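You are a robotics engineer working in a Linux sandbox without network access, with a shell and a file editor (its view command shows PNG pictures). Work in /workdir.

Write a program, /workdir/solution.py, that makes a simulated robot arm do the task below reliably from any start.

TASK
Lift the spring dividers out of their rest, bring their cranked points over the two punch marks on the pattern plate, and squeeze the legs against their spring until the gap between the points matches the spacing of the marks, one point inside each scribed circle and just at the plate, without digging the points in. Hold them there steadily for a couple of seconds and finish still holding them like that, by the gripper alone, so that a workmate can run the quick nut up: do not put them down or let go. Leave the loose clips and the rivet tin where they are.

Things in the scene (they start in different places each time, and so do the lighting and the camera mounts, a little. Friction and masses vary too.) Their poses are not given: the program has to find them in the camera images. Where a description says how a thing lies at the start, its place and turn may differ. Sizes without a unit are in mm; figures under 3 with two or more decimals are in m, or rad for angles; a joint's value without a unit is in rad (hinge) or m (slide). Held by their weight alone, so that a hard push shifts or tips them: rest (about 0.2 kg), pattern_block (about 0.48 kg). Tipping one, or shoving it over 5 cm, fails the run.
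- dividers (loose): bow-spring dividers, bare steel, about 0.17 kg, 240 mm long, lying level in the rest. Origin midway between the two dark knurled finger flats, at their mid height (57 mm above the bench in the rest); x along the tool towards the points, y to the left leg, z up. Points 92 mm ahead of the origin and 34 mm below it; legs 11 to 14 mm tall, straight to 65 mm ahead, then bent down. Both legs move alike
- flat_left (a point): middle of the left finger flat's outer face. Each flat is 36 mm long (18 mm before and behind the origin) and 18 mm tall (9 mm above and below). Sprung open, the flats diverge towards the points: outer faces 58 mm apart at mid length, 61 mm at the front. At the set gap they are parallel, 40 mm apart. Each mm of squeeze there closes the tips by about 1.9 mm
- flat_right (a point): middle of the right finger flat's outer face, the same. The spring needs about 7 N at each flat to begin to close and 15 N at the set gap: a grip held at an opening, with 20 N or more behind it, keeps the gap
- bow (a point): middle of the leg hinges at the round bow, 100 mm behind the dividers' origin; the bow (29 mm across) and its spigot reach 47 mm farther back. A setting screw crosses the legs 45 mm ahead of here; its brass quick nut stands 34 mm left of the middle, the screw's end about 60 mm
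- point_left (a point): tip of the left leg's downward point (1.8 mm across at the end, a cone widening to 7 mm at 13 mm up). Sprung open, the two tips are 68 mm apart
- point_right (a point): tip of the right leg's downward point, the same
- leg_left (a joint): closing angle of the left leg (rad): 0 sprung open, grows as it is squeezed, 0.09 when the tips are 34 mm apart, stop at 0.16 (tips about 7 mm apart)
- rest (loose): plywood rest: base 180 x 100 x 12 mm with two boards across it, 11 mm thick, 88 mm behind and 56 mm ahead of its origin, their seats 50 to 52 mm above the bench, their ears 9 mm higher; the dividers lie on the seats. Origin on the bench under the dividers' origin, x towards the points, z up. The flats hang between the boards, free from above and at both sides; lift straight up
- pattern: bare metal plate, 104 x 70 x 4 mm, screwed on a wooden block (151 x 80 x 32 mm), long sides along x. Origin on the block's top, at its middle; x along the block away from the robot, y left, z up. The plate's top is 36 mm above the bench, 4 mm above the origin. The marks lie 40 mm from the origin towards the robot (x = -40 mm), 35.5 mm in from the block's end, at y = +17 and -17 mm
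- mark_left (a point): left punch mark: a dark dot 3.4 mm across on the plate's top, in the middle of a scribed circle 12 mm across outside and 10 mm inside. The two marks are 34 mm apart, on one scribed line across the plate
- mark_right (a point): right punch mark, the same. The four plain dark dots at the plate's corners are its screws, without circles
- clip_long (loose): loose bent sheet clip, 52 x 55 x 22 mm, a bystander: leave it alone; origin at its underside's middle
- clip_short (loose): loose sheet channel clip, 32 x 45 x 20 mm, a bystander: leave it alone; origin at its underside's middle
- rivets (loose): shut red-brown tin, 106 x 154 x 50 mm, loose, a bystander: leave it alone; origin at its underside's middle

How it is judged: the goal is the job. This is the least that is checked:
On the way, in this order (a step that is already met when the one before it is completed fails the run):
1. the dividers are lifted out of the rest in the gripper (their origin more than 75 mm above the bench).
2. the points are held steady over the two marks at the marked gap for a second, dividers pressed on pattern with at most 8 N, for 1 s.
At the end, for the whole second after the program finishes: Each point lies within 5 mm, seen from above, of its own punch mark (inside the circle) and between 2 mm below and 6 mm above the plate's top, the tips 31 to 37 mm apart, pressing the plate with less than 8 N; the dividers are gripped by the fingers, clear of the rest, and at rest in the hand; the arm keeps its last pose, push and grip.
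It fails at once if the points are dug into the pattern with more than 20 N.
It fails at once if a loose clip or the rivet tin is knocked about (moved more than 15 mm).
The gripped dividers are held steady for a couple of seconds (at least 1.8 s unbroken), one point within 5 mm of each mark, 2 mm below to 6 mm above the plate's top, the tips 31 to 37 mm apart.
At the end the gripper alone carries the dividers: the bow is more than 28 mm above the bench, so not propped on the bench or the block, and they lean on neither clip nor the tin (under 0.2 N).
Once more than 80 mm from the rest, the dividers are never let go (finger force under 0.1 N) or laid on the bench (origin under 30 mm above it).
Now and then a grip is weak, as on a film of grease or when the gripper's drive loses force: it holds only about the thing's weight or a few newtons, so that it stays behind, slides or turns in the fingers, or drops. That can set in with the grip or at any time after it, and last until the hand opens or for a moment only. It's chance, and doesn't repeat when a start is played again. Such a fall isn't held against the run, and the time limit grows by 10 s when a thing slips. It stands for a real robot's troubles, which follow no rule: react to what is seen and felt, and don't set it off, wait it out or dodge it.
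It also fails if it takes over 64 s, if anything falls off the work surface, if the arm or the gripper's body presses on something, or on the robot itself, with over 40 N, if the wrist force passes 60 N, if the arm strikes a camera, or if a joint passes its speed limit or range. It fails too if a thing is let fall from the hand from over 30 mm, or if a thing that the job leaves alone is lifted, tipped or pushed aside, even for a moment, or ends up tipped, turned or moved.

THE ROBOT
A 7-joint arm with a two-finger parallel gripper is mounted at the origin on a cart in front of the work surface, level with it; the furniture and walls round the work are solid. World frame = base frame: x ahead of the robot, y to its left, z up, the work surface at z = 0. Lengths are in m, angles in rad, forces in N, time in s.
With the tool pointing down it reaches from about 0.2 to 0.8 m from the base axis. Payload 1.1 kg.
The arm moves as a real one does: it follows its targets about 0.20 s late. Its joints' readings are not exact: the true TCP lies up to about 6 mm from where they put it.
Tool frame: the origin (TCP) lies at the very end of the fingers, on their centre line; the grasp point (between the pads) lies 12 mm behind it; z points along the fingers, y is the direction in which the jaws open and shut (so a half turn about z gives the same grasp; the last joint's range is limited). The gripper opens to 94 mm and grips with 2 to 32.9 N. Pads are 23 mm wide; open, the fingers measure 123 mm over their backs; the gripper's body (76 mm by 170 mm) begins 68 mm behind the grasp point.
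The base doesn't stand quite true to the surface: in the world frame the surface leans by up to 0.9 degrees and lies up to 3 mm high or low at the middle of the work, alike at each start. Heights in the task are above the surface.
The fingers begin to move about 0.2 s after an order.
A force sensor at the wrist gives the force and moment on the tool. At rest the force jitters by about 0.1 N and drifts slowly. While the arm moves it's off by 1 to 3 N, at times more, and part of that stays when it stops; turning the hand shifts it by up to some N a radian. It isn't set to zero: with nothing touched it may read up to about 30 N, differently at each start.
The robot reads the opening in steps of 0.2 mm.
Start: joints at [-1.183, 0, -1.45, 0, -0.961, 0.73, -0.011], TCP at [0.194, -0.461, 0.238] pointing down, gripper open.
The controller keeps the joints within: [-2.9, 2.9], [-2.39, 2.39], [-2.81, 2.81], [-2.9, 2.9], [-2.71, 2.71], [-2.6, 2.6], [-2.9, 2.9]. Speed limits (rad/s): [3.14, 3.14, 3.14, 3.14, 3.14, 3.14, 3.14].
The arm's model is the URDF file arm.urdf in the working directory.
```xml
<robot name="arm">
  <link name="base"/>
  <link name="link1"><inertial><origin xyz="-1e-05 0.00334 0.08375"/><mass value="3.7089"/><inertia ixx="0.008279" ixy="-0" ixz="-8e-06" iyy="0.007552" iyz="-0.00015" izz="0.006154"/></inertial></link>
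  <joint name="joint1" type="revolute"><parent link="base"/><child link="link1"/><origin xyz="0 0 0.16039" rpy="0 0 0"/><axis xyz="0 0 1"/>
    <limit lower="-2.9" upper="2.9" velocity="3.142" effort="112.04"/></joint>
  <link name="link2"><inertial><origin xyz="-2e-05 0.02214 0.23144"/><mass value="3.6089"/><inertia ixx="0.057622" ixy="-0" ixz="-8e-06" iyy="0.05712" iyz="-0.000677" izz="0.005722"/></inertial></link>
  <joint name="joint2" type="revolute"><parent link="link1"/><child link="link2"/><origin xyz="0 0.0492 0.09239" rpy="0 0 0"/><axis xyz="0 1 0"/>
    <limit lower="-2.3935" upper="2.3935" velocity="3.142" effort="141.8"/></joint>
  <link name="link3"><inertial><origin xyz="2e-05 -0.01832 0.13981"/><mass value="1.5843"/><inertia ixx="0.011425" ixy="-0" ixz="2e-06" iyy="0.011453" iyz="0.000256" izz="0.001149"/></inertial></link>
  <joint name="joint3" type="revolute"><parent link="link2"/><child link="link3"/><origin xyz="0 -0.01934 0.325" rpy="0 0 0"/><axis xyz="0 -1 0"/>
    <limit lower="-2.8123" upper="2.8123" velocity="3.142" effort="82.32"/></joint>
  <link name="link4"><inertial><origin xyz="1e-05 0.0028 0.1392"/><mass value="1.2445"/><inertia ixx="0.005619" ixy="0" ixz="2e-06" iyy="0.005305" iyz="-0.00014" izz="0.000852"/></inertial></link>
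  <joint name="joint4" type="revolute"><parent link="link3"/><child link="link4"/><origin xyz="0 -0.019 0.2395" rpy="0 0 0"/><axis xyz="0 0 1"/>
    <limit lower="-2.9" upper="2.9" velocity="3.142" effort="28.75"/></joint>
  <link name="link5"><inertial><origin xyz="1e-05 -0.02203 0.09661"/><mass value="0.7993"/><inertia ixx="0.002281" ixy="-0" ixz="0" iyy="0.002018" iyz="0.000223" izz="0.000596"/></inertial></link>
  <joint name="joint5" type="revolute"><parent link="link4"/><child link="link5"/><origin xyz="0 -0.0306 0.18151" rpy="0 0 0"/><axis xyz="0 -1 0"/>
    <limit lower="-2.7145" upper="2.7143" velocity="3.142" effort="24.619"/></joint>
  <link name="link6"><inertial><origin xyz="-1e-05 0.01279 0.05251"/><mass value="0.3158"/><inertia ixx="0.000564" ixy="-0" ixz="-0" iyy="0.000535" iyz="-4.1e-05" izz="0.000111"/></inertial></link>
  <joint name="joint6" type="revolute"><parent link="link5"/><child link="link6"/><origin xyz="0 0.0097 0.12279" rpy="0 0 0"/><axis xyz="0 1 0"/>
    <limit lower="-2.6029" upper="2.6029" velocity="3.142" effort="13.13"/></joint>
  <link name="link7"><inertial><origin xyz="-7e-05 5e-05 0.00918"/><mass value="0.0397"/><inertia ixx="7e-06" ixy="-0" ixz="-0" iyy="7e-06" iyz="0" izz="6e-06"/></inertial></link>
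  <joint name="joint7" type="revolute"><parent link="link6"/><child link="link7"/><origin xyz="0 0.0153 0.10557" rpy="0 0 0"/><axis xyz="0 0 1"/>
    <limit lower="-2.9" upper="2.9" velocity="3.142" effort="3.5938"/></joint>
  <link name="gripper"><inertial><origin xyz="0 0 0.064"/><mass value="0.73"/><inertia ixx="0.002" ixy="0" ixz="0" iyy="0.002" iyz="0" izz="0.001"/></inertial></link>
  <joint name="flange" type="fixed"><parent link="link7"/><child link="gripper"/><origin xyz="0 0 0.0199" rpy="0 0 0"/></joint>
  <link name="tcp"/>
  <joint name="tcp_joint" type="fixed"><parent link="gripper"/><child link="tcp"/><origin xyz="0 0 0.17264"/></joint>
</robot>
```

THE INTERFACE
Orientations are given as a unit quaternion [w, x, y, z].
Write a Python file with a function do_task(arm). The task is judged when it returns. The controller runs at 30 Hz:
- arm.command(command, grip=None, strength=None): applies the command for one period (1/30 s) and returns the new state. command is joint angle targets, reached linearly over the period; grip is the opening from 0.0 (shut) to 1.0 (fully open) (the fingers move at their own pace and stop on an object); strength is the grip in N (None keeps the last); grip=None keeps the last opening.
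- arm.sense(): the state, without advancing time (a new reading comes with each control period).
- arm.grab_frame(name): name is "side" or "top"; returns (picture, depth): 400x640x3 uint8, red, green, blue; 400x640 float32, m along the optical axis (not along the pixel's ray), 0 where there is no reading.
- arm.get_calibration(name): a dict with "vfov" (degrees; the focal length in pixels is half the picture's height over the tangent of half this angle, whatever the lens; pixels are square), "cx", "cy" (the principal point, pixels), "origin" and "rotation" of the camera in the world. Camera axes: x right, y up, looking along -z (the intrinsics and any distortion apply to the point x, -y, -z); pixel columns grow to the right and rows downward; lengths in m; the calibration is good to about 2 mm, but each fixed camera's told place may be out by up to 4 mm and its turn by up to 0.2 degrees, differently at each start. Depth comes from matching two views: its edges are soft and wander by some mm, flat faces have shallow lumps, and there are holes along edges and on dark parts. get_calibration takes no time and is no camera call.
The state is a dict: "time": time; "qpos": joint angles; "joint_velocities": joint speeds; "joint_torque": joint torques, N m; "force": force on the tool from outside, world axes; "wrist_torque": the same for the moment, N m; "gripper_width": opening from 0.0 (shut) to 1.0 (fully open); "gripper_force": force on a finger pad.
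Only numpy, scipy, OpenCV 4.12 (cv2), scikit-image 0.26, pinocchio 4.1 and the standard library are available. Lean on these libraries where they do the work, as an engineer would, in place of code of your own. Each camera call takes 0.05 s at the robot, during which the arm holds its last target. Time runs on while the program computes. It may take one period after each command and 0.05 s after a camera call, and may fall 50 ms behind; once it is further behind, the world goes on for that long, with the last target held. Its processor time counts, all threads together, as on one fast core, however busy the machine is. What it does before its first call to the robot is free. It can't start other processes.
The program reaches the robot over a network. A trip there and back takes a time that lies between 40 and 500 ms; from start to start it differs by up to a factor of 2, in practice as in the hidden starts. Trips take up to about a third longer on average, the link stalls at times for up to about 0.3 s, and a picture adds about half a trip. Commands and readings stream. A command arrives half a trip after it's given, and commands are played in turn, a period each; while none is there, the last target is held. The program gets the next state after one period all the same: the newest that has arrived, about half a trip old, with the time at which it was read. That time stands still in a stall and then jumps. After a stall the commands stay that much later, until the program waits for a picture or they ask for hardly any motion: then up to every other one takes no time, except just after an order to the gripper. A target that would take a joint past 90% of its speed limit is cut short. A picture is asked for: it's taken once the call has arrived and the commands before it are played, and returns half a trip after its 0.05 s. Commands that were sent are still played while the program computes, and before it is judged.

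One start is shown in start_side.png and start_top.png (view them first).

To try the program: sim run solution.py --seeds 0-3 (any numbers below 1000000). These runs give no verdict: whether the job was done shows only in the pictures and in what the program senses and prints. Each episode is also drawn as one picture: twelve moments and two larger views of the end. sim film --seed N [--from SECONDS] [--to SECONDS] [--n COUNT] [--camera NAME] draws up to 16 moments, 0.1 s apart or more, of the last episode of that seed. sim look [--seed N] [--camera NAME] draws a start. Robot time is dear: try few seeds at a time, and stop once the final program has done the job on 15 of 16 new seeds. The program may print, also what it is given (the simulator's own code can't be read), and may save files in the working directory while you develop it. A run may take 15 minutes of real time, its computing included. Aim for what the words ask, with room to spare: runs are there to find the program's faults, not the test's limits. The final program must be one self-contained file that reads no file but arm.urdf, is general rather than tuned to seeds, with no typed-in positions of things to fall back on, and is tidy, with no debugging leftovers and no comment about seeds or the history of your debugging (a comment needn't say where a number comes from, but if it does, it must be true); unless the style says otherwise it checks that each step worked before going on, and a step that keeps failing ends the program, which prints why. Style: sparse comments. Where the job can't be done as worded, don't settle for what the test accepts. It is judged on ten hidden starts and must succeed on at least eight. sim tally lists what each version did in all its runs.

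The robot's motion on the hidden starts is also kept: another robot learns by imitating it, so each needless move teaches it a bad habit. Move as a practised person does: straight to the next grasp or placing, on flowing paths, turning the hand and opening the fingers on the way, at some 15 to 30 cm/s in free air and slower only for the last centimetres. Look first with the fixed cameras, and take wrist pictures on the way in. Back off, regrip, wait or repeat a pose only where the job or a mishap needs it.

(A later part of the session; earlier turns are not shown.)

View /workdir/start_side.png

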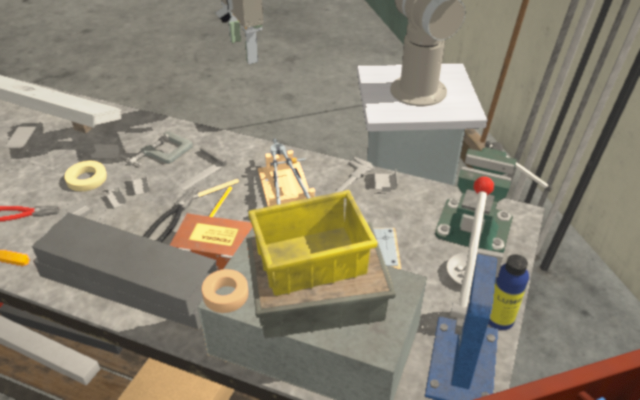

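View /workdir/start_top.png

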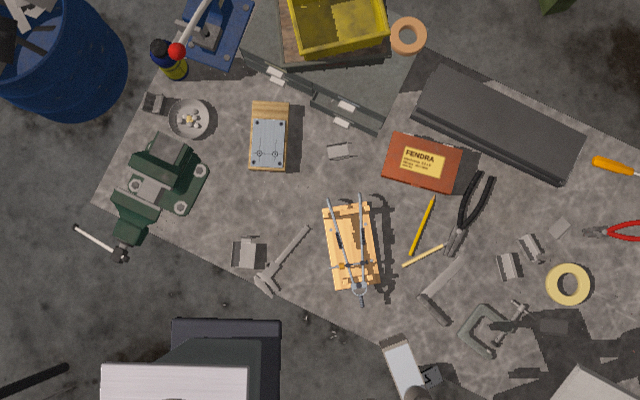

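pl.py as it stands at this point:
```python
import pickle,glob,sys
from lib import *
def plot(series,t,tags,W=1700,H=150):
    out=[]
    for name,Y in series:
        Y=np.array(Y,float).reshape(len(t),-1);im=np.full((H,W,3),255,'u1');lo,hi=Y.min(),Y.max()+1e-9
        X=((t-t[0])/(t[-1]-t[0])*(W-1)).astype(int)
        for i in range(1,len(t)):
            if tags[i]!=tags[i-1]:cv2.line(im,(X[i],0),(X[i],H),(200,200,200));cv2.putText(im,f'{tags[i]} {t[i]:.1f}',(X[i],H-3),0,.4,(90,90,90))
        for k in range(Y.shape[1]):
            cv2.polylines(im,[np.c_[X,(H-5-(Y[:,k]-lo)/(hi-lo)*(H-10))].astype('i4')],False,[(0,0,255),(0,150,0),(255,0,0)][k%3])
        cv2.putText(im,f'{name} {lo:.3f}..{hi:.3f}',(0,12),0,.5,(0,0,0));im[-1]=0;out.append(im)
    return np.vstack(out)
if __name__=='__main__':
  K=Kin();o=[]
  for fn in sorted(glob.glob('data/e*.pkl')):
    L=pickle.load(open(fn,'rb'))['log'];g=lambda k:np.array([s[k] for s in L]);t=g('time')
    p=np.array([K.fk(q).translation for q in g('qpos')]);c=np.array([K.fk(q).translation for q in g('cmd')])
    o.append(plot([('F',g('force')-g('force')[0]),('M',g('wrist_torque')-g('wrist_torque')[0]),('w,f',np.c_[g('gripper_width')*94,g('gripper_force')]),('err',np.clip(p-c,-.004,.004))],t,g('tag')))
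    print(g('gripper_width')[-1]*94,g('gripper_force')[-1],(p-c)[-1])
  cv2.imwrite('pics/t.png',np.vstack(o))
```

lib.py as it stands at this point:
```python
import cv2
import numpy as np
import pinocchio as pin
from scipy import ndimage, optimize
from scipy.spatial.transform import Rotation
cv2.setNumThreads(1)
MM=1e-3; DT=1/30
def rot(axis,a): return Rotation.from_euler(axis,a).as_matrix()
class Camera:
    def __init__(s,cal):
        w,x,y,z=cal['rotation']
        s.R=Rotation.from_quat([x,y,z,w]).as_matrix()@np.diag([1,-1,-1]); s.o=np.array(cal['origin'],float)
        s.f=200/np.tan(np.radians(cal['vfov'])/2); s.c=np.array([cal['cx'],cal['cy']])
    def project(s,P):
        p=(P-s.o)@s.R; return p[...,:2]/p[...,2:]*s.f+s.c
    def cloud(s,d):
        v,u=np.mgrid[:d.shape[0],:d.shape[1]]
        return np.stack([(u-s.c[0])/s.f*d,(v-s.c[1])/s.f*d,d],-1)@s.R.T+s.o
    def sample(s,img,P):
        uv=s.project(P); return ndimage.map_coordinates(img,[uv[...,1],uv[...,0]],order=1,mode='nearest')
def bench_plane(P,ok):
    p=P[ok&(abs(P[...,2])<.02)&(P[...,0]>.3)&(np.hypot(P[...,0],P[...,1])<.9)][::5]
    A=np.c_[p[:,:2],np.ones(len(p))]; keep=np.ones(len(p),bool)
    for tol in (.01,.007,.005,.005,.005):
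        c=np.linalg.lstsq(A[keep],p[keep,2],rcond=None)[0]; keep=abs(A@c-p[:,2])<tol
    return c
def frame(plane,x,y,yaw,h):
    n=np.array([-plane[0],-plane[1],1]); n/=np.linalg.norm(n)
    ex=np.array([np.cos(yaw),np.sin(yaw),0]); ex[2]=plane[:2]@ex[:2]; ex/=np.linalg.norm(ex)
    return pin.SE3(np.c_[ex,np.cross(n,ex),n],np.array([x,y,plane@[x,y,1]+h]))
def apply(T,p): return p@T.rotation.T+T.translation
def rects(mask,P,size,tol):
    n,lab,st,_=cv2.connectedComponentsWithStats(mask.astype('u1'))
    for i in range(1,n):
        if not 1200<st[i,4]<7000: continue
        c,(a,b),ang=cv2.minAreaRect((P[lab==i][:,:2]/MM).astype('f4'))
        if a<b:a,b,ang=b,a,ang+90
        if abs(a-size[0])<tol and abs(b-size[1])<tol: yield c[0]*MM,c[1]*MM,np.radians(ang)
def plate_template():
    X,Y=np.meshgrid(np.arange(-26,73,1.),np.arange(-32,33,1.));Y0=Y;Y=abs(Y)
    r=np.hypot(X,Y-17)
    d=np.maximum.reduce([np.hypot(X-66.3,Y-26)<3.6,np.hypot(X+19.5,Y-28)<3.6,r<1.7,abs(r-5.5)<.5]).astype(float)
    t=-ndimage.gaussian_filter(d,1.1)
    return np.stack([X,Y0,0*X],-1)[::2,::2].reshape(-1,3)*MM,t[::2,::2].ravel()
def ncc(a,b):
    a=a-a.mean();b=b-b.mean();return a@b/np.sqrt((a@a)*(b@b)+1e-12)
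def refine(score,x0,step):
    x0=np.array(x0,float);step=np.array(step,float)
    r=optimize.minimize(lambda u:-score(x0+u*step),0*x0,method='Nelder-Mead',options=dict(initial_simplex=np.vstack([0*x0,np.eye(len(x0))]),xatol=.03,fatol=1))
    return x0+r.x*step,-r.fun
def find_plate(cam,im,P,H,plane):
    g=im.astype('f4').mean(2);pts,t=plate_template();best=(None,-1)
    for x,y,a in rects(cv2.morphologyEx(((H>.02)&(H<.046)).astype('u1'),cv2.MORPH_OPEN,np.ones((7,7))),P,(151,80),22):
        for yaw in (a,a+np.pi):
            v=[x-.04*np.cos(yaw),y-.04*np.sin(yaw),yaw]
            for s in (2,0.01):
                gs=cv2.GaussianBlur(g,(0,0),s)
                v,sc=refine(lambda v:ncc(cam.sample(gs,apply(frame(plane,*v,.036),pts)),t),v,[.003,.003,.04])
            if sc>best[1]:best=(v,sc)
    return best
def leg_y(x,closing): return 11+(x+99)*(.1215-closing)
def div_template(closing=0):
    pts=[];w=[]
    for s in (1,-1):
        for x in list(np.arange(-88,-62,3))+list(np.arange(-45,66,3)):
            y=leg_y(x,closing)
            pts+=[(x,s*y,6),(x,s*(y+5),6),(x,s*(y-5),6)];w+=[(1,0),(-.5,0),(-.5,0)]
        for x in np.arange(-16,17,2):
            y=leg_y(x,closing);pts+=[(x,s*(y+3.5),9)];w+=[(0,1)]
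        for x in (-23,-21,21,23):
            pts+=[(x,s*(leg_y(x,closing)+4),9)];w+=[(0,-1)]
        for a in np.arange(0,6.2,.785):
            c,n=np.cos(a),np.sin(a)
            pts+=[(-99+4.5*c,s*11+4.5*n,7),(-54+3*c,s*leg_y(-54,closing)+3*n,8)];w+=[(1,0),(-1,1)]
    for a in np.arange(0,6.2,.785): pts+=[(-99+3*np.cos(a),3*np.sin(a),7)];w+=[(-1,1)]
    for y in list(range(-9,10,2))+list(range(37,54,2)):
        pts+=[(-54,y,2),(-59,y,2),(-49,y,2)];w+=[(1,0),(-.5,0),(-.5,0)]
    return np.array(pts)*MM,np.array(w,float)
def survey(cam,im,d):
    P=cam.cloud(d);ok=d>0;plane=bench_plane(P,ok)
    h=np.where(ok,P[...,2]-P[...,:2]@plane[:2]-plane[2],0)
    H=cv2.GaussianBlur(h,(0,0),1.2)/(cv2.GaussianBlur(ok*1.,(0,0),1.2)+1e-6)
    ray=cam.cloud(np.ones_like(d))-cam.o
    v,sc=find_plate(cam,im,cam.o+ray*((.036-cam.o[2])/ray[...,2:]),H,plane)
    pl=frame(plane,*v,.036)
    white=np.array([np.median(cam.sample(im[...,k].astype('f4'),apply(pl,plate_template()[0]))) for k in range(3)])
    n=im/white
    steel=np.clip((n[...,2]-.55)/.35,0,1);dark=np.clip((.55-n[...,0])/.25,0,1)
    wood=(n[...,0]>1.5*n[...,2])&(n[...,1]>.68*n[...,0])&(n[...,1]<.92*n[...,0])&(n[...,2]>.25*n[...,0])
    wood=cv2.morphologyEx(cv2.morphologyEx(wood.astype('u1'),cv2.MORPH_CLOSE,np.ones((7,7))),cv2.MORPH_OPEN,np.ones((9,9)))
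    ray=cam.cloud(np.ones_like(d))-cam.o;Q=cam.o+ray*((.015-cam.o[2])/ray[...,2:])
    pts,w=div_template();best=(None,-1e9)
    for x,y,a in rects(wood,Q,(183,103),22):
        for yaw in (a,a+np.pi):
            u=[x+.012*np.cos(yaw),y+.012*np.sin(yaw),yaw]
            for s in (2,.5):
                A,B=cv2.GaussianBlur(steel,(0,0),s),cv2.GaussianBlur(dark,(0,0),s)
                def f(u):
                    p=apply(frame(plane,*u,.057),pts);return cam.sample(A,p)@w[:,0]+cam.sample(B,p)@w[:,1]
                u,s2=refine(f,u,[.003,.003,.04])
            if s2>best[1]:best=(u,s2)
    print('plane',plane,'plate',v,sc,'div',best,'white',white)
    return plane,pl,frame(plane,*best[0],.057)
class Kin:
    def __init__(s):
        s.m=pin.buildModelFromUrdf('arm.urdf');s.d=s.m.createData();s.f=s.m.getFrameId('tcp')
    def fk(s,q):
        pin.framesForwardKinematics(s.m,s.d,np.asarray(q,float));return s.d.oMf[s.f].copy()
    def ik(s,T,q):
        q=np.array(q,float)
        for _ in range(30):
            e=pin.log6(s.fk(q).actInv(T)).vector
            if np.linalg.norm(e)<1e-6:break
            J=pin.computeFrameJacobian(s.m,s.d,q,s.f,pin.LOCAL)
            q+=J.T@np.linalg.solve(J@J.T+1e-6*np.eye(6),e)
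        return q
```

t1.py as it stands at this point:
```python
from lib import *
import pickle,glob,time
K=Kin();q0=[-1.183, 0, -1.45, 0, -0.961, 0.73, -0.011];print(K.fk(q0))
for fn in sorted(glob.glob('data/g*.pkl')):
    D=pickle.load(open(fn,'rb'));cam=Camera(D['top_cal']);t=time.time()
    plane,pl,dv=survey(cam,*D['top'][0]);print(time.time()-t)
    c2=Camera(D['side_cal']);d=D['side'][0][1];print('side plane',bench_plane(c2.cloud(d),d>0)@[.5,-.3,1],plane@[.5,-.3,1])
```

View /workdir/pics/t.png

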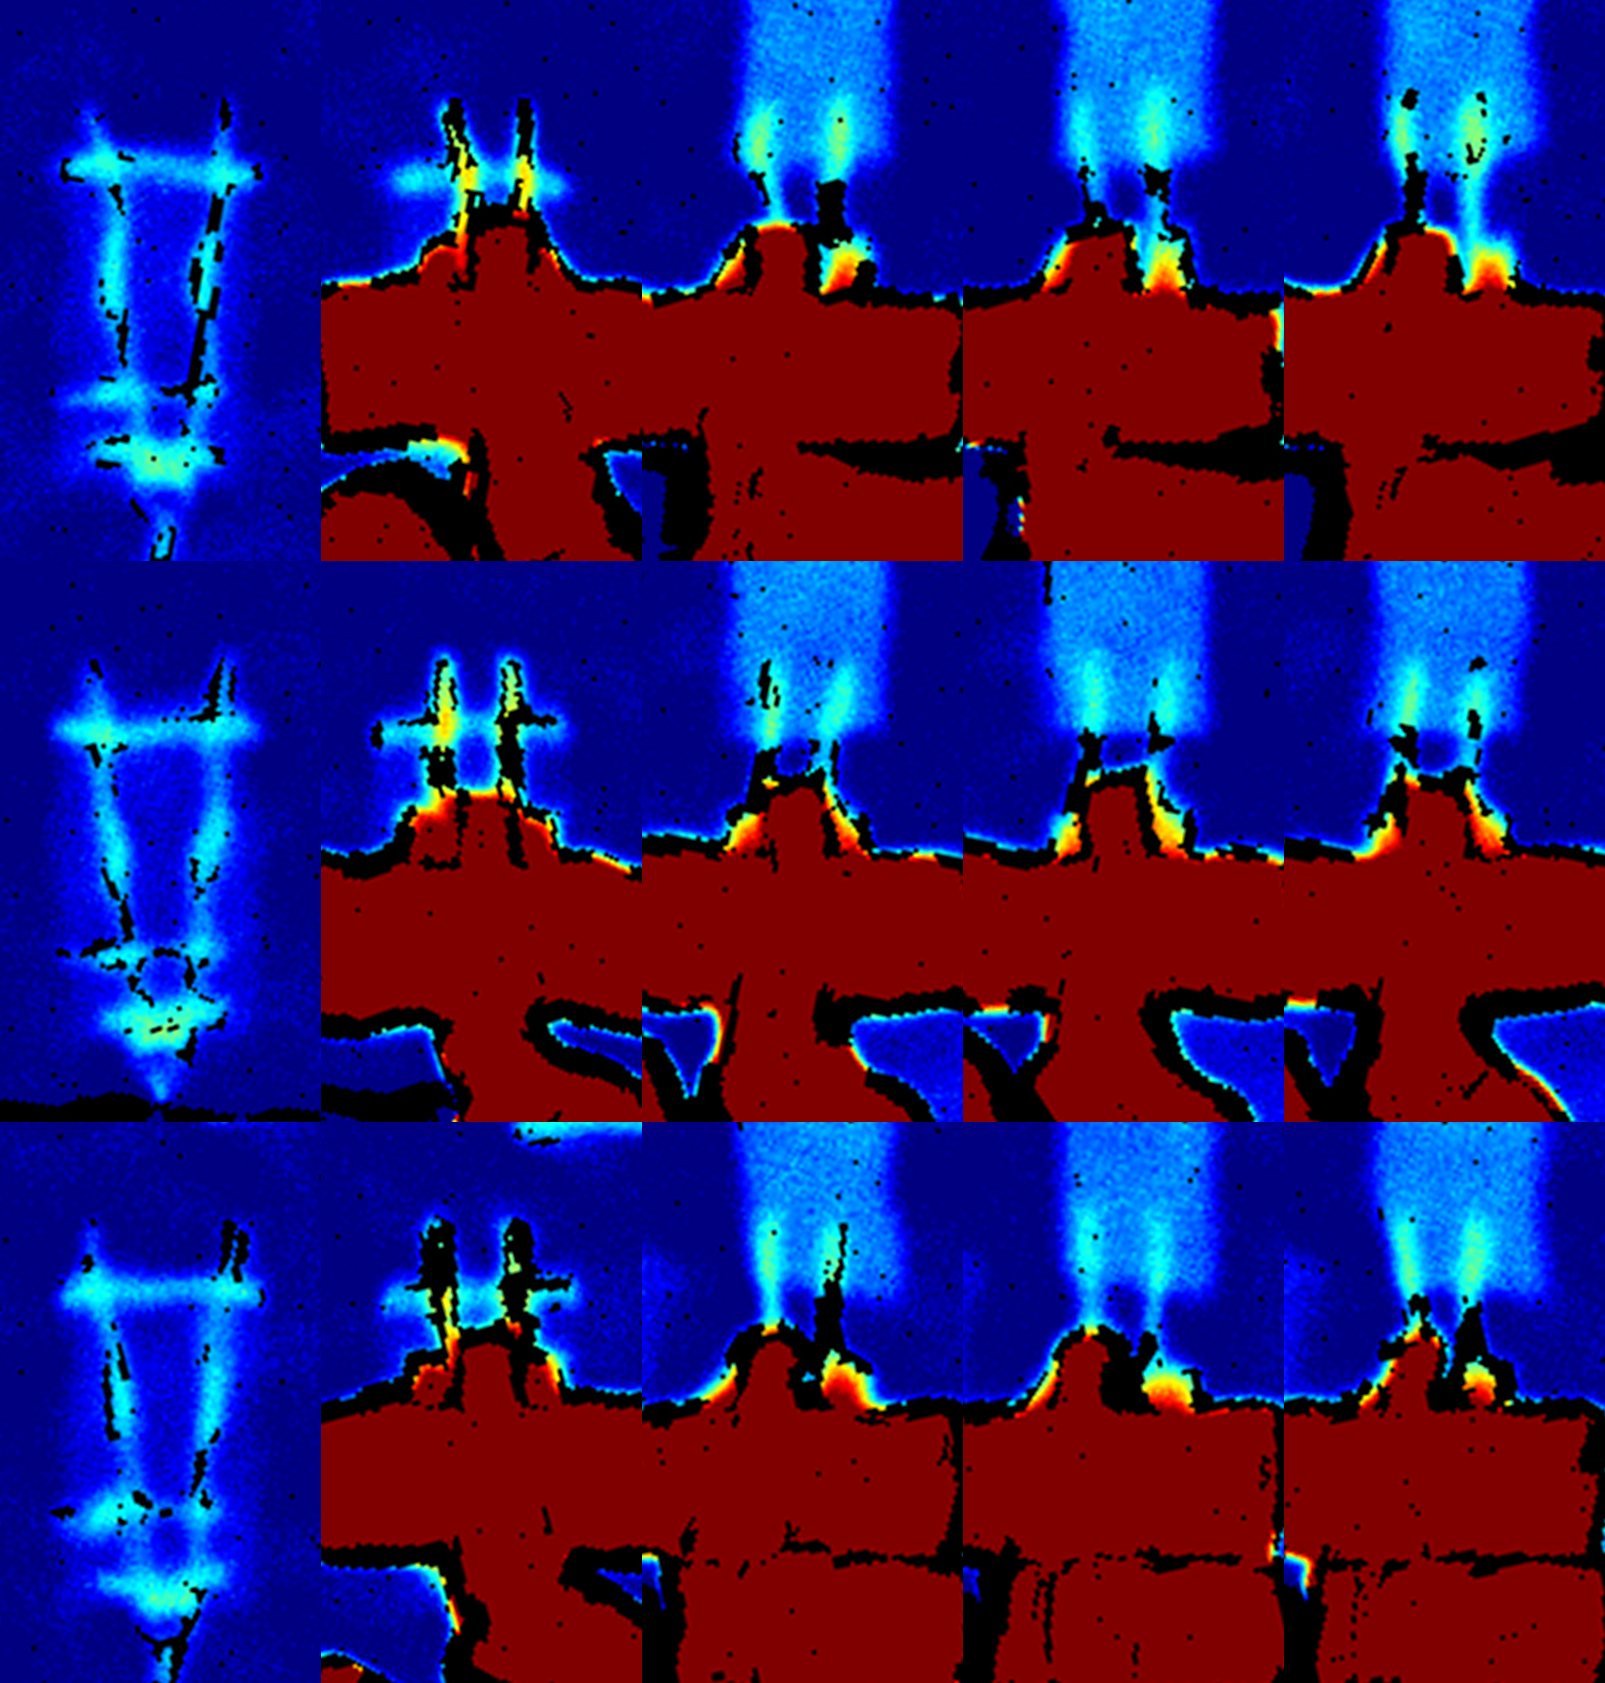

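```bash
cd /workdir; cat > t4.py <<'E'
from pl import *
K=Kin();o=[]
for fn in sorted(glob.glob('data/e*.pkl')):
    L=pickle.load(open(fn,'rb'))['log'];g=lambda k:np.array([s[k] for s in L]);t=g('time')
    R=np.array([K.fk(q).rotation for q in g('qpos')]);M=np.einsum('nji,nj->ni',R,g('wrist_torque'));F=np.einsum('nji,nj->ni',R,g('force'))
    o.append(plot([('F',F-F[0]),('M',M-M[0])],t,g('tag'),H=220));print(g('qpos')[[100,-1]].round(2))
cv2.imwrite('pics/t.png',np.vstack(o))
E
python3 t4.py
```

View /workdir/pics/t.png

```text
[[-0.86  0.26 -1.63  0.33 -0.7   0.4  -1.17]
 [-0.31 -0.26 -2.09  0.   -0.81  0.16 -0.02]]
[[-0.84 -0.05 -1.96  0.19 -0.73  0.21 -0.56]
 [-0.71  0.02 -1.84  0.3  -0.76  0.32 -1.  ]]
[[-0.81  0.07 -1.83  0.2  -0.69  0.25 -0.6 ]
 [-0.26 -0.2  -2.03  0.   -0.78  0.18 -0.  ]]
```

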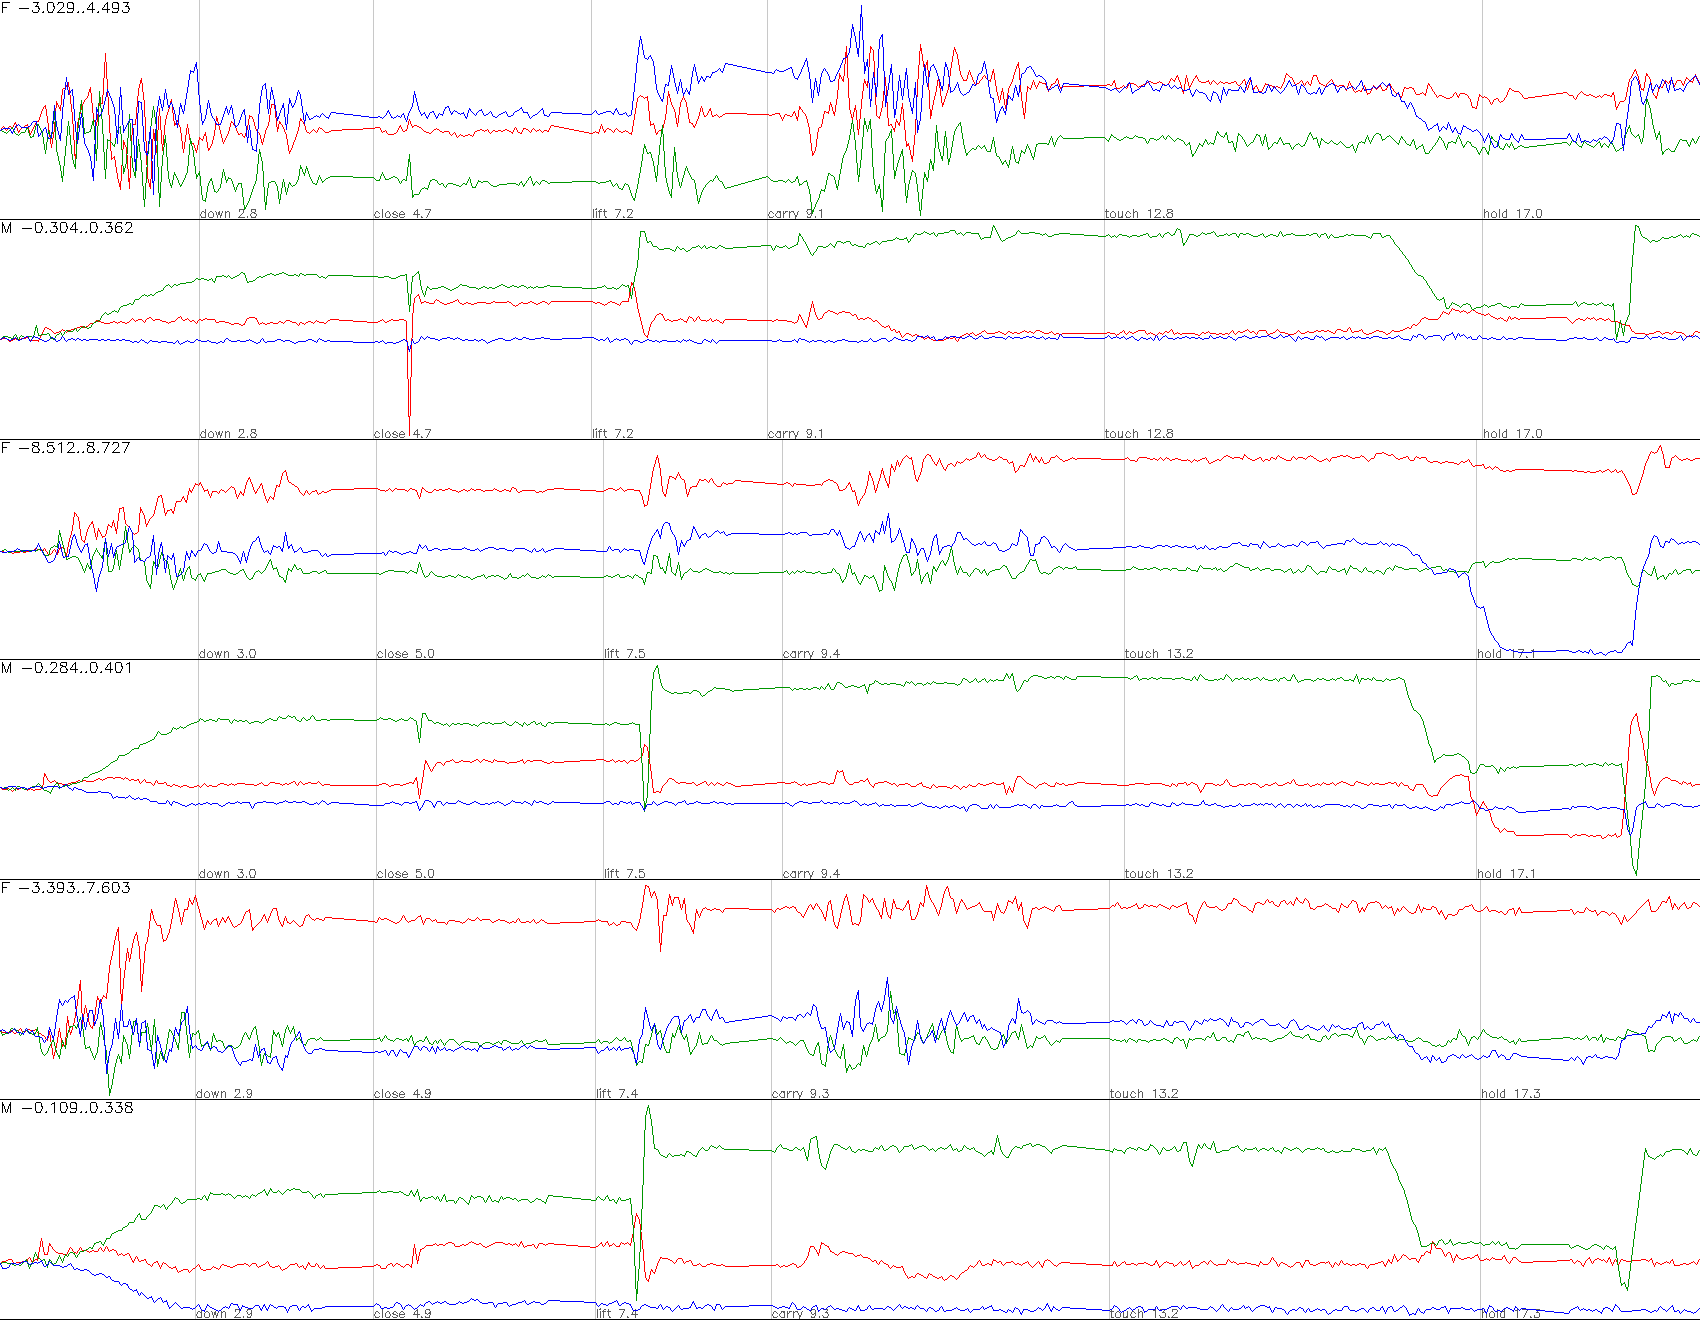

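```bash
cd /workdir; cat > solution.py <<'E'
"""Take the spring dividers from their rest and hold them, squeezed, on the two punch marks.

The hand leans back as it grips, so that the top camera keeps the points in view. The camera
places the points over the marks; the wrist moment tells when they meet the plate.
"""
from collections import deque

import cv2
import numpy as np
import pinocchio as pin
from scipy import fft, ndimage, optimize
from scipy.spatial.transform import Rotation

cv2.setNumThreads(1)

MM = 1e-3
DT = 1 / 30
UP = np.array([0.0, 0.0, 1.0])

STROKE = 94 * MM
OPEN_WIDTH = 84 * MM
SET_WIDTH = 39.8 * MM
STRENGTH = 32.0
PAD_DEPTH = 13 * MM
LEAN = np.radians(28)
NOSE_DOWN = np.radians(7)  # keeps the bow above the rest, should that stand close to the plate

PLATE_TOP = 36 * MM
SEATED = 57 * MM
TIPS = np.array([92, 0, -34]) * MM
SPRUNG = 0.09

HOVER = 9 * MM
TOUCH_SPEED = 5 * MM
TOUCH_MOMENT = 0.05
HOLD_TIME = 2.4
ATTEMPTS = 4


class Failure(Exception):
    """The job cannot go on."""


class Slip(Exception):
    """The dividers have to be gripped anew."""


# ---------------------------------------------------------------- geometry

def turn(axis, angle):
    return Rotation.from_euler(axis, angle).as_matrix()


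def transform(pose, points):
    return points @ pose.rotation.T + pose.translation


def shifted(pose, offset):
    return pin.SE3(pose.rotation, pose.translation + offset)


def heading(pose):
    return np.arctan2(pose.rotation[1, 0], pose.rotation[0, 0])


def on_slope(position, yaw, slope):
    normal = np.array([-slope[0], -slope[1], 1.0])
    along = np.array([np.cos(yaw), np.sin(yaw), slope[0] * np.cos(yaw) + slope[1] * np.sin(yaw)])
    axes = np.c_[along, np.cross(normal, along), normal]
    return pin.SE3(axes / np.linalg.norm(axes, axis=0), np.array(position, float))


def hand_on_flats(lean):
    """Tool pose in the dividers' frame."""
    rotation = turn("y", np.pi - lean)
    return pin.SE3(rotation, rotation[:, 2] * PAD_DEPTH)


def leg_points(x, out, z, opening):
    """Points on both legs, given in mm at the set gap: along, outward of the leg's middle, up."""
    x, out, z = (np.ravel(a) for a in np.broadcast_arrays(x, out, z))
    from_hinge = np.c_[x + 100, (x + 100) * 6 / 192 + out, z]
    left = from_hinge @ turn("z", opening).T + [-99, 11, 0] if opening else from_hinge + [-100, 11, 0]
    return np.vstack([left, left * [1, -1, 1]]) * MM


def leg_top(x):
    return np.interp(x, [65, 80, 88, 95], [6, 0, -8, -20])


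# ---------------------------------------------------------------- vision

class Camera:
    def __init__(self, calibration):
        self.rotation = Rotation.from_quat(np.roll(calibration["rotation"], -1)).as_matrix() * [1, -1, -1]
        self.origin = np.array(calibration["origin"], float)
        self.focal = 200 / np.tan(np.radians(calibration["vfov"]) / 2)
        self.centre = np.array([calibration["cx"], calibration["cy"]])
        v, u = np.mgrid[:400, :640]
        across = (np.dstack([u, v]) - self.centre) / self.focal
        self.rays = np.dstack([across, np.ones(u.shape)]) @ self.rotation.T

    def cloud(self, depth):
        return self.origin + self.rays * depth[..., None]

    def at_height(self, z):
        return self.cloud((z - self.origin[2]) / self.rays[..., 2])

    def sample(self, image, points):
        local = (points - self.origin) @ self.rotation
        pixels = (local[..., :2] / local[..., 2:] * self.focal + self.centre).astype("f4")
        values = cv2.remap(image, pixels.reshape(-1, points.shape[-2], 2), None, cv2.INTER_LINEAR,
                           borderMode=cv2.BORDER_REPLICATE)
        return values.reshape(points.shape[:-1] + image.shape[2:])


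def blur(image, sigma):
    return cv2.GaussianBlur(image, (0, 0), sigma)


def disc(size):
    return cv2.getStructuringElement(cv2.MORPH_ELLIPSE, (size, size))


def log_colour(picture):
    return np.log(picture.astype("f4") + 8)


def climb(score, start, steps):
    """Local maximum of score near start, and its value."""
    n = len(start)
    best = optimize.minimize(
        lambda u: -score(start + u * steps), np.zeros(n), method="Nelder-Mead",
        options={"initial_simplex": np.vstack([np.zeros(n), np.eye(n)]), "xatol": 0.04, "fatol": np.inf})
    return start + best.x * steps, -best.fun


def plate_model():
    """Points on the plate, from midway between the marks, and their shade."""
    x, y = np.mgrid[-26:73, -32:33].astype(float)
    from_mark = np.hypot(x, abs(y) - 17)
    screws = (np.hypot(x - 66.3, abs(y) - 26) < 3.6) | (np.hypot(x + 19.5, abs(y) - 28) < 3.6)
    dark = screws | (from_mark < 1.7) | (abs(from_mark - 5.5) < 0.5)
    shade = -ndimage.gaussian_filter(dark.astype(float), 1.1)
    return np.dstack([x, y, 0 * x])[::2, ::2].reshape(-1, 3) * MM, shade[::2, ::2].ravel()


def dividers_model():
    """Points on the sprung dividers, with weights for 'thin and bright', 'thin and dark' and 'raised'."""
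    shank = np.r_[-88:-62:3, -45:66:3]
    ring = np.exp(1j * np.arange(8) * np.pi / 4)
    parts = [
        (shank, 0, 6, (1, 0, 0.5)),
        (shank, [[-5], [5]], 6, (-0.5, 0, 0)),
        (shank, [[-14], [14]], 6, (0, 0, -0.25)),
        (np.r_[-16:17:2], 3.5, 9, (0, 1, 0)),
        ([-23, -21, 21, 23], 4, 9, (0, -1, 0)),
        (-100 + 4.5 * ring.real, 4.5 * ring.imag, 7, (0.5, -0.5, 0)),
        (-55 + 3 * ring.real, 3 * ring.imag, 8, (-1, 1, 0)),
        (-100 + 2.5 * ring.real[::2], -11 + 2.5 * ring.imag[::2], 7, (-1, 1, 0)),
    ]
    points = [leg_points(x, out, z, SPRUNG) for x, out, z, _ in parts]
    weights = np.vstack([np.tile(part[3], (len(p), 1)) for part, p in zip(parts, points)])
    return np.vstack(points), weights / np.maximum(weights, 0).sum()


def underside():
    """Points on which the sprung dividers can come to lie."""
    legs = np.vstack([leg_points(np.r_[-104:66:4], 0, -6, SPRUNG), leg_points([-18, 0, 18], 4, -9, SPRUNG),
                      leg_points(92, 0, -34, SPRUNG)])
    return np.vstack([legs, np.array([[-120, 0, -5], [-145, 0, -4], [-54, 32, -6], [-54, 56, -2]]) * MM])


class Scene:
    """What the top camera knows of the bench, the plate and the dividers."""

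    CELL = 2.5 * MM
    CORNER = np.array([0.10, -0.75])
    SHAPE = (300, 360)
    YAWS = np.radians(np.arange(-180, 180, 4))
    PLATE_POINTS, PLATE_SHADE = plate_model()
    POINTS, WEIGHTS = dividers_model()
    UNDERSIDE = underside()
    LEG_X = np.arange(42, 94.1, 1.0)

    def __init__(self):
        self.kernels = []
        for yaw in self.YAWS:
            cells = np.round(-(self.POINTS @ turn("z", yaw).T)[:, :2] / self.CELL).astype(int)
            kernel = np.zeros(self.SHAPE + (3,), "f4")
            np.add.at(kernel, tuple(cells.T), self.WEIGHTS)
            self.kernels.append(fft.rfft2(kernel.transpose(2, 0, 1)))

    def survey(self, calibration, picture, depth):
        self.camera = Camera(calibration)
        self.fit_bench(depth)
        self.heights = self.height_map(depth)
        self.background = log_colour(picture)
        self.plate = self.find_plate(picture)
        self.rest = self.find_dividers(picture, self.heights, lambda v: self.on_bench(v, SEATED))
        legs = transform(self.rest, leg_points(self.LEG_X, 0, leg_top(self.LEG_X), SPRUNG))
        shade = self.camera.sample(self.background, legs).reshape(2, -1, 3).mean(0)
        self.leg_shade = ndimage.gaussian_filter1d(shade, 1.5, axis=0, mode="nearest")
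        return self.rest

    def resurvey(self, picture, depth):
        """The dividers' pose after a mishap, wherever they lie."""
        return self.find_dividers(picture, self.height_map(depth), self.settle)

    def fit_bench(self, depth):
        points = self.camera.cloud(depth)[depth > 0][::5]
        points = points[(abs(points[:, 2]) < 0.025) & (points[:, 0] > 0.25) & (np.hypot(*points[:, :2].T) < 0.9)]
        design = np.c_[points[:, :2], np.ones(len(points))]
        inliers = np.ones(len(points), bool)
        for tolerance in (0.01, 0.007, 0.005, 0.005, 0.005):
            self.bench = np.linalg.lstsq(design[inliers], points[inliers, 2], rcond=None)[0]
            inliers = abs(design @ self.bench - points[:, 2]) < tolerance

    def bench_z(self, points):
        return points[..., :2] @ self.bench[:2] + self.bench[2]

    def on_bench(self, xy_yaw, height):
        x, y, yaw = xy_yaw
        return on_slope([x, y, self.bench_z(np.array([x, y])) + height], yaw, self.bench)

    def height_map(self, depth):
        points = self.camera.cloud(depth)
        valid = (depth > 0).astype("f4")
        heights = (points[..., 2] - self.bench_z(points)).astype("f4") * valid
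        return blur(heights, 1.2) / (blur(valid, 1.2) + 1e-6)

    def find_plate(self, picture):
        grey = picture.astype("f4").mean(2)
        level = ((self.heights > PLATE_TOP - 0.016) & (self.heights < PLATE_TOP + 0.010)).astype("u1")
        count, labels, stats, _ = cv2.connectedComponentsWithStats(cv2.morphologyEx(level, cv2.MORPH_OPEN, disc(13)))
        places = self.camera.at_height(PLATE_TOP)[..., :2].astype("f4")
        images = blur(grey, 2), grey

        def match(image, v):
            seen = self.camera.sample(image, transform(self.on_bench(v, PLATE_TOP), self.PLATE_POINTS))
            return np.nan_to_num(np.corrcoef(seen, self.PLATE_SHADE)[0, 1])

        best, best_score = None, 0.65
        for label in range(1, count):
            if not 1500 < stats[label, cv2.CC_STAT_AREA] < 4500:
                continue
            (x, y), size, angle = cv2.minAreaRect(places[labels == label])
            axis = np.radians(angle + 90 * (size[0] < size[1]))
            yaw = np.arctan(np.tan(axis))
            v = np.array([x - 0.04 * np.cos(yaw), y - 0.04 * np.sin(yaw), yaw])
            starts = [v + [0, 0, a] + b * np.array([np.cos(yaw), np.sin(yaw), 0])
                      for a in (-0.1, 0, 0.1) for b in (-0.008, 0, 0.008)]
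            v = max(starts, key=lambda s: match(images[0], s))
            for image in images:
                v, score = climb(lambda u: match(image, u), v, [0.003, 0.003, 0.04])
            if score > best_score:
                best, best_score = v, score
        if best is None:
            raise Failure("the pattern plate is not in view")
        return self.on_bench(best, PLATE_TOP)

    def find_dividers(self, picture, heights, pose_of):
        colour = log_colour(picture)
        features = np.clip(np.dstack([
            cv2.morphologyEx(colour[..., 2], cv2.MORPH_TOPHAT, disc(9)) / 0.35,
            cv2.morphologyEx(colour[..., 0], cv2.MORPH_BLACKHAT, disc(9)) / 0.8,
            cv2.morphologyEx(heights, cv2.MORPH_TOPHAT, disc(15)) / 0.012]), 0, 1)
        cells = np.moveaxis(np.indices(self.SHAPE), 0, -1) * self.CELL + self.CORNER
        plan = self.camera.sample(blur(features, 0.7), np.dstack([cells, self.bench_z(cells) + 0.045]))
        spectrum = fft.rfft2(plan.transpose(2, 0, 1))
        peaks = []
        for yaw, kernel in zip(self.YAWS, self.kernels):
            response = fft.irfft2((spectrum * kernel).sum(0), self.SHAPE)
            cell = np.unravel_index(response.argmax(), self.SHAPE)
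            peaks.append((response[cell], *cells[cell], yaw))
        v = np.array(max(peaks)[1:])
        for sigma in (1.0, 0.5):
            image, pose = blur(features, sigma), pose_of(v)
            body = self.POINTS @ (turn("z", -v[2]) @ pose.rotation).T

            def match(u):
                points = body @ turn("z", u[2]).T + [u[0], u[1], pose.translation[2]]
                return (self.camera.sample(image, points) * self.WEIGHTS).sum()

            v, score = climb(match, v, [0.002, 0.002, 0.02])
        print(f"dividers at {v.round(3)}, match {score:.2f}")
        if score < 0.25:
            raise Failure("the dividers are not in view")
        return pose_of(v)

    def ground(self, points):
        """Height of whatever stands under the points, the dividers left out."""
        level = np.c_[points[:, :2], self.bench_z(points) + 0.03]
        height = self.camera.sample(self.heights, level)
        height[height < 0.008] = 0
        x, y, _ = transform(self.plate.inverse(), level).T / MM
        height[(abs(x - 40) < 90) & (abs(y) < 55)] = 0
        height[(abs(x - 40) < 75.5) & (abs(y) < 40)] = PLATE_TOP - 4 * MM
        height[(abs(x - 23) < 52) & (abs(y) < 35)] = PLATE_TOP
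        x, y, _ = transform(self.rest.inverse(), level).T / MM
        height[(abs(x + 25) < 135) & (abs(y) < 65)] = 0
        height[(abs(x + 16) < 90) & (abs(y) < 50)] = 12 * MM
        for board, seat, end in ((-88, 22, 33), (56, 40, 50)):
            on_board = (abs(x - board) < 5.5) & (abs(y) < end)
            height[on_board] = np.where(abs(y[on_board]) < seat, 51, 60) * MM
        return self.bench_z(points) + height

    def settle(self, xy_yaw):
        """The lowest pose in which the dividers can lie at this place and heading."""
        x, y, yaw = xy_yaw
        pose = self.on_bench(xy_yaw, 0)
        for _ in range(2):
            offsets = self.UNDERSIDE @ pose.rotation.T
            needed = self.ground(offsets + pose.translation) - self.UNDERSIDE[:, 2]
            z, *slope = optimize.linprog([1, 0, 0], A_ub=-np.c_[np.ones(len(offsets)), offsets[:, :2]], b_ub=-needed,
                                         bounds=[(None, None), (-0.6, 0.6), (-0.6, 0.6)]).x
            pose = on_slope([x, y, z], yaw, slope)
        return pose

    def leg_offset(self, picture, expected):
        """Level offset of the held legs from their expected pose, or None if they don't show."""
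        colour = log_colour(picture)
        change = colour - self.background
        change -= np.median(change[::8, ::8], axis=(0, 1))

        def misfit(ratio, spread):
            lit = np.minimum((ratio / spread) ** 2, 1).mean(-1)
            shaded = np.interp(ratio.mean(-1), [-0.55, -0.3], [0.6, 1])
            return np.minimum(lit, shaded)

        across = np.array([[-1.5], [0], [1.5]])
        legs = transform(expected, leg_points(self.LEG_X, across, leg_top(self.LEG_X), 0))
        shade = np.tile(self.leg_shade, (6, 1))
        unexplained = misfit(change, 0.12).astype("f4")
        axes = turn("z", heading(expected))[:, :2]

        def search(centre, along, sideways):
            shifts = centre + np.stack(np.meshgrid(along, sideways), -1).reshape(-1, 2) * MM
            points = legs + (shifts @ axes.T)[:, None]
            gain = self.camera.sample(unexplained, points) - misfit(self.camera.sample(colour, points) - shade, 0.3)
            score = gain.mean(1) - 0.01 * np.log1p((shifts[:, 0] / 0.003) ** 2)
            return shifts[score.argmax()], score.max()

        shift, _ = search(0, np.arange(-20, 21, 2), np.arange(-12, 12.1, 1.5))
        shift, score = search(shift, np.arange(-3, 3.1, 0.5), np.arange(-1.5, 1.6, 0.25))
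        print(f"legs off by {(shift / MM).round(1)} mm, match {score:.2f}")
        return axes @ shift if score > 0.1 else None


# ---------------------------------------------------------------- motion

def ease(u):
    u = np.clip(u, 0, 1)
    return u ** 3 * (10 - 15 * u + 6 * u * u)


def path(start, goal, rise=0.0, fall=0.0, speed=0.3, shortest=0.5):
    """Poses, one a period, on a smooth arc that leaves upward by rise and arrives from fall above."""
    a, b = start.translation, goal.translation
    control = np.array([a, a + UP * rise * 0.6, a + UP * rise, b + UP * fall, b + UP * fall * 0.6, b])
    u = np.linspace(0, 1, 200)[:, None]
    curve = ([1, 5, 10, 10, 5, 1] * u ** np.arange(6) * (1 - u) ** np.arange(5, -1, -1)) @ control
    length = np.r_[0, np.cumsum(np.linalg.norm(np.diff(curve, axis=0), axis=1))]
    twist = pin.log3(start.rotation.T @ goal.rotation)
    steps = int(max(shortest, 1.875 * length[-1] / speed, 1.6 * np.linalg.norm(twist)) / DT)
    first, last = (0.15 if rise else 0), (0.9 if fall else 1)
    for share in ease(np.arange(1, steps + 1) / steps):
        position = np.array([np.interp(share * length[-1], length, c) for c in curve.T])
        turned = np.clip((share - first) / (last - first), 0, 1)
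        if rise or fall:
            turned = turned * turned * (3 - 2 * turned)
        yield pin.SE3(start.rotation @ pin.exp3(twist * turned), position)


class Robot:
    def __init__(self, arm):
        self.model = pin.buildModelFromUrdf("arm.urdf")
        self.data = self.model.createData()
        self.tcp = self.model.getFrameId("tcp")
        self.arm = arm
        self.state = arm.sense()
        self.joints = np.array(self.state["qpos"], float)
        self.target = self.home = self.forward(self.joints)
        self.moments = deque(maxlen=60)
        self.forces = deque(maxlen=60)

    def forward(self, joints):
        pin.framesForwardKinematics(self.model, self.data, np.asarray(joints, float))
        return self.data.oMf[self.tcp].copy()

    def inverse(self, pose):
        joints = self.joints.copy()
        for _ in range(20):
            error = pin.log6(self.forward(joints).actInv(pose)).vector
            if np.linalg.norm(error) < 1e-6:
                break
            jacobian = pin.computeFrameJacobian(self.model, self.data, joints, self.tcp, pin.LOCAL)
            joints += jacobian.T @ np.linalg.solve(jacobian @ jacobian.T + 1e-6 * np.eye(6), error)
        if (np.linalg.norm(error) > 1e-3 or np.any(abs(joints) > self.model.upperPositionLimit - 0.03)
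                or np.any(abs(joints - self.joints) > 2.5 * DT)):
            raise Failure("the hand cannot reach the pose it needs")
        return joints

    def step(self, pose=None, width=None):
        if pose is not None:
            self.joints, self.target = self.inverse(pose), pose
        self.state = self.arm.command(self.joints, grip=None if width is None else width / STROKE, strength=STRENGTH)
        self.moments.append(-self.pose.rotation[:, 1] @ self.state["wrist_torque"])
        self.forces.append(self.state["force"][2])

    def arriving(self, tolerance=0.6 * MM):
        """Keeps the target until the readings show the arm there."""
        for _ in range(45):
            if np.linalg.norm(self.pose.translation - self.target.translation) < tolerance:
                return
            yield None

    @property
    def pose(self):
        return self.forward(self.state["qpos"])

    @property
    def width(self):
        return self.state["gripper_width"] * STROKE

    def moment(self, samples):
        """Moment about the jaws' axis; it grows as the points are pushed up."""
        return np.median(list(self.moments)[-samples:])

    def lift_force(self, samples):
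        return np.median(list(self.forces)[-samples:])


# ---------------------------------------------------------------- the job

class Job:
    def __init__(self, arm):
        self.scene = Scene()
        self.robot = Robot(arm)
        self.arm = arm
        self.grasp = hand_on_flats(LEAN)
        self.doubts = 0

    def run(self):
        lying = self.scene.survey(self.arm.get_calibration("top"), *self.arm.grab_frame("top"))
        for attempt in range(1, ATTEMPTS + 1):
            try:
                self.pick(lying)
                self.carry()
                self.set_on_marks()
                return
            except Slip as slip:
                print(f"{self.robot.state['time']:.1f} s: {slip}")
                if attempt == ATTEMPTS:
                    raise Failure(f"no sound grip in {ATTEMPTS} tries") from slip
                lying = self.start_over()

    def gripping(self):
        return self.robot.state["gripper_force"] > 8 and abs(self.robot.width - SET_WIDTH) < 1.3 * MM

    def step_holding(self, pose=None):
        self.robot.step(pose)
        self.doubts = 0 if self.gripping() else self.doubts + 1
        if self.doubts > 3:
            raise Slip(f"the grip gave way: {self.robot.width / MM:.1f} mm, {self.robot.state['gripper_force']:.1f} N")

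    def move_holding(self, goal, **shape):
        for pose in path(self.robot.target, goal, **shape):
            self.step_holding(pose)
        for _ in self.robot.arriving():
            self.step_holding()

    def pick(self, lying):
        robot = self.robot
        self.lifted = False
        for pose in path(robot.target, lying * self.grasp, fall=0.13):
            robot.step(pose, OPEN_WIDTH)
        for _ in robot.arriving(2 * MM):
            robot.step()
        for width in np.linspace(OPEN_WIDTH, SET_WIDTH, 16):
            robot.step(width=width)
        for _ in range(45):
            robot.step()
            if self.gripping():
                self.doubts = 0
                return
        raise Slip(f"the legs did not close: {robot.width / MM:.1f} mm, {robot.state['gripper_force']:.1f} N")

    def carry(self):
        rotation = self.scene.plate.rotation @ turn("y", NOSE_DOWN)
        self.on_marks = pin.SE3(rotation, self.scene.plate.translation - rotation @ TIPS)
        self.lifted = True
        self.move_holding(shifted(self.on_marks * self.grasp, UP * HOVER), rise=0.11, fall=0.06)

    def miss(self, height):
        """Level offset of the points from the marks, seen with the points at this height above them."""
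        picture, _ = self.arm.grab_frame("top")
        offset = self.scene.leg_offset(picture, shifted(self.on_marks, UP * height))
        if offset is None:
            raise Slip("the legs are not where the hand should hold them")
        return offset

    def touch(self, sideways):
        """Shifts sideways while sinking, and stops when the points are felt on the plate."""
        robot, start = self.robot, self.robot.target
        free, unloaded = robot.moment(6), robot.lift_force(6)
        for t in np.arange(DT, 4, DT):
            early = ease(t / 0.6)
            self.step_holding(shifted(start, sideways * early - UP * (TOUCH_SPEED * t + 2 * MM * early)))
            if t > 0.6 and robot.moment(3) - free > TOUCH_MOMENT:
                return free
            if robot.lift_force(5) - unloaded > 4:
                raise Slip("something other than the points bears on the way down")
        raise Slip("the points were not felt on the plate")

    def hold(self, free, seconds):
        """Whether the points stay on the plate for that long."""
        for _ in range(int(seconds / DT)):
            self.step_holding()
            if self.robot.moment(7) - free < TOUCH_MOMENT / 2:
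                return False
        return True

    def set_on_marks(self):
        for _ in range(4):
            free = self.touch(-self.miss(HOVER))
            if self.hold(free, 0.6):
                error = np.linalg.norm(self.miss(0))
                if error < 3 * MM and self.hold(free, HOLD_TIME):
                    print(f"holding the points on the marks: seen {error / MM:.1f} mm off, "
                          f"flats {self.robot.width / MM:.1f} mm apart")
                    return
            self.move_holding(shifted(self.robot.target, UP * (HOVER + 2 * MM)), shortest=0.8)
        raise Failure("the points will not stay on the marks")

    def start_over(self):
        """Puts the dividers back if they are still in the hand, clears the view and finds them again."""
        robot = self.robot
        if self.lifted and robot.state["gripper_force"] > 0.5:
            self.put_back()
        for _ in range(12):
            robot.step(width=OPEN_WIDTH)
        for _ in range(30):
            if robot.width > OPEN_WIDTH - 6 * MM:
                break
            robot.step()
        for pose in path(robot.target, robot.home, rise=0.12):
            robot.step(pose)
        return self.scene.resurvey(*self.arm.grab_frame("top"))

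    def put_back(self):
        robot = self.robot
        seat = self.scene.rest * self.grasp
        far = np.linalg.norm((robot.target.translation - seat.translation)[:2]) > 0.01
        for pose in path(robot.target, shifted(seat, UP * 15 * MM), rise=0.08 * far, fall=0.09 * far):
            robot.step(pose)
            if robot.state["gripper_force"] < 0.1:
                return
        for _ in robot.arriving(2 * MM):
            robot.step()
        unloaded = robot.lift_force(5)
        for pose in path(robot.target, seat, shortest=1.2):
            robot.step(pose)
            if robot.lift_force(3) - unloaded > 6:
                return


def do_task(arm):
    try:
        Job(arm).run()
    except Failure as failure:
        print(f"stopped: {failure}")
E
cat > t5.py <<'E'
from solution import *
import pickle,glob,time
S=Scene()
for fn in sorted(glob.glob('data/g*.pkl')):
    D=pickle.load(open(fn,'rb'));t=time.time();r=S.survey(D['top_cal'],*D['top'][0]);print(time.time()-t,S.plate.translation)
    t=time.time();p=S.resurvey(*D['top'][1]);print(time.time()-t,(r.inverse()*p).translation.round(4),pin.log3((r.inverse()*p).rotation).round(3))
c,s=np.cos(.349),np.sin(.349);R=np.array([[-c,0,s],[0,1,0],[-s,0,-c]]);G=pin.SE3(R,R[:,2]*.012)
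for fn in sorted(glob.glob('data/e*.pkl')):
    D=pickle.load(open(fn,'rb'));S.survey(D['cal'][0],*D['pics'][0][2])
    for n,T,top,side,s in D['pics'][2:]:
        T=pin.SE3(T)*G.inverse()
        if n=='touch':T=shifted(T,UP*.005)
        t=time.time();print(n,end=' ');S.leg_offset(top[0],T)
    print(time.time()-t)
E
python3 t5.py
```

```text
dividers at [ 0.451 -0.417 -0.202], match 0.58
0.610926628112793 [ 0.49572035 -0.18272344  0.03993043]
dividers at [ 0.451 -0.417 -0.203], match 0.56
0.17802786827087402 [ 0. -0. -0.] [ 0.  0. -0.]
dividers at [ 0.444 -0.366 -0.306], match 0.55
0.3253312110900879 [ 0.57561987 -0.1453397   0.04329885]
dividers at [ 0.444 -0.366 -0.306], match 0.57
0.18416738510131836 [-0.0001  0.     -0.    ] [ 0.  0. -0.]
dividers at [ 0.478 -0.376  0.181], match 0.64
0.2836954593658447 [ 0.54362168 -0.16585274  0.03790819]
dividers at [ 0.478 -0.376  0.179], match 0.62
0.1682426929473877 [ 0.0003  0.0001 -0.    ] [ 0.    -0.    -0.002]
dividers at [ 0.401 -0.347 -0.362], match 0.59
0.28004884719848633 [ 0.56101649 -0.25020529  0.03842628]
dividers at [ 0.401 -0.347 -0.363], match 0.60
0.2241837978363037 [-0.0001  0.0001 -0.    ] [ 0.     0.    -0.002]
dividers at [ 0.478 -0.376  0.181], match 0.64
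closed legs off by [-0.5 -4.5] mm, match 0.71
lifted legs off by [-1.  -4.2] mm, match 0.71
hover legs off by [-4.   0.8] mm, match 0.75
touch legs off by [-2.5  1.2] mm, match 0.76
after legs off by [0.  1.8] mm, match 0.74
0.049373626708984375
dividers at [ 0.401 -0.347 -0.362], match 0.59
closed legs off by [-0.5  1.5] mm, match 0.73
lifted legs off by [-1.   1.5] mm, match 0.69
hover legs off by [-0.5  1.2] mm, match 0.66
touch legs off by [0.5 0.2] mm, match 0.62
after legs off by [-0.5  1.2] mm, match 0.68
0.047364234924316406
dividers at [ 0.444 -0.366 -0.306], match 0.55
closed legs off by [-0.5  0.2] mm, match 0.75
lifted legs off by [-1.5  0.2] mm, match 0.72
hover legs off by [-2.5  1.5] mm, match 0.62
touch legs off by [-1.   1.2] mm, match 0.60
after legs off by [-1.  2.] mm, match 0.58
0.04788970947265625
```

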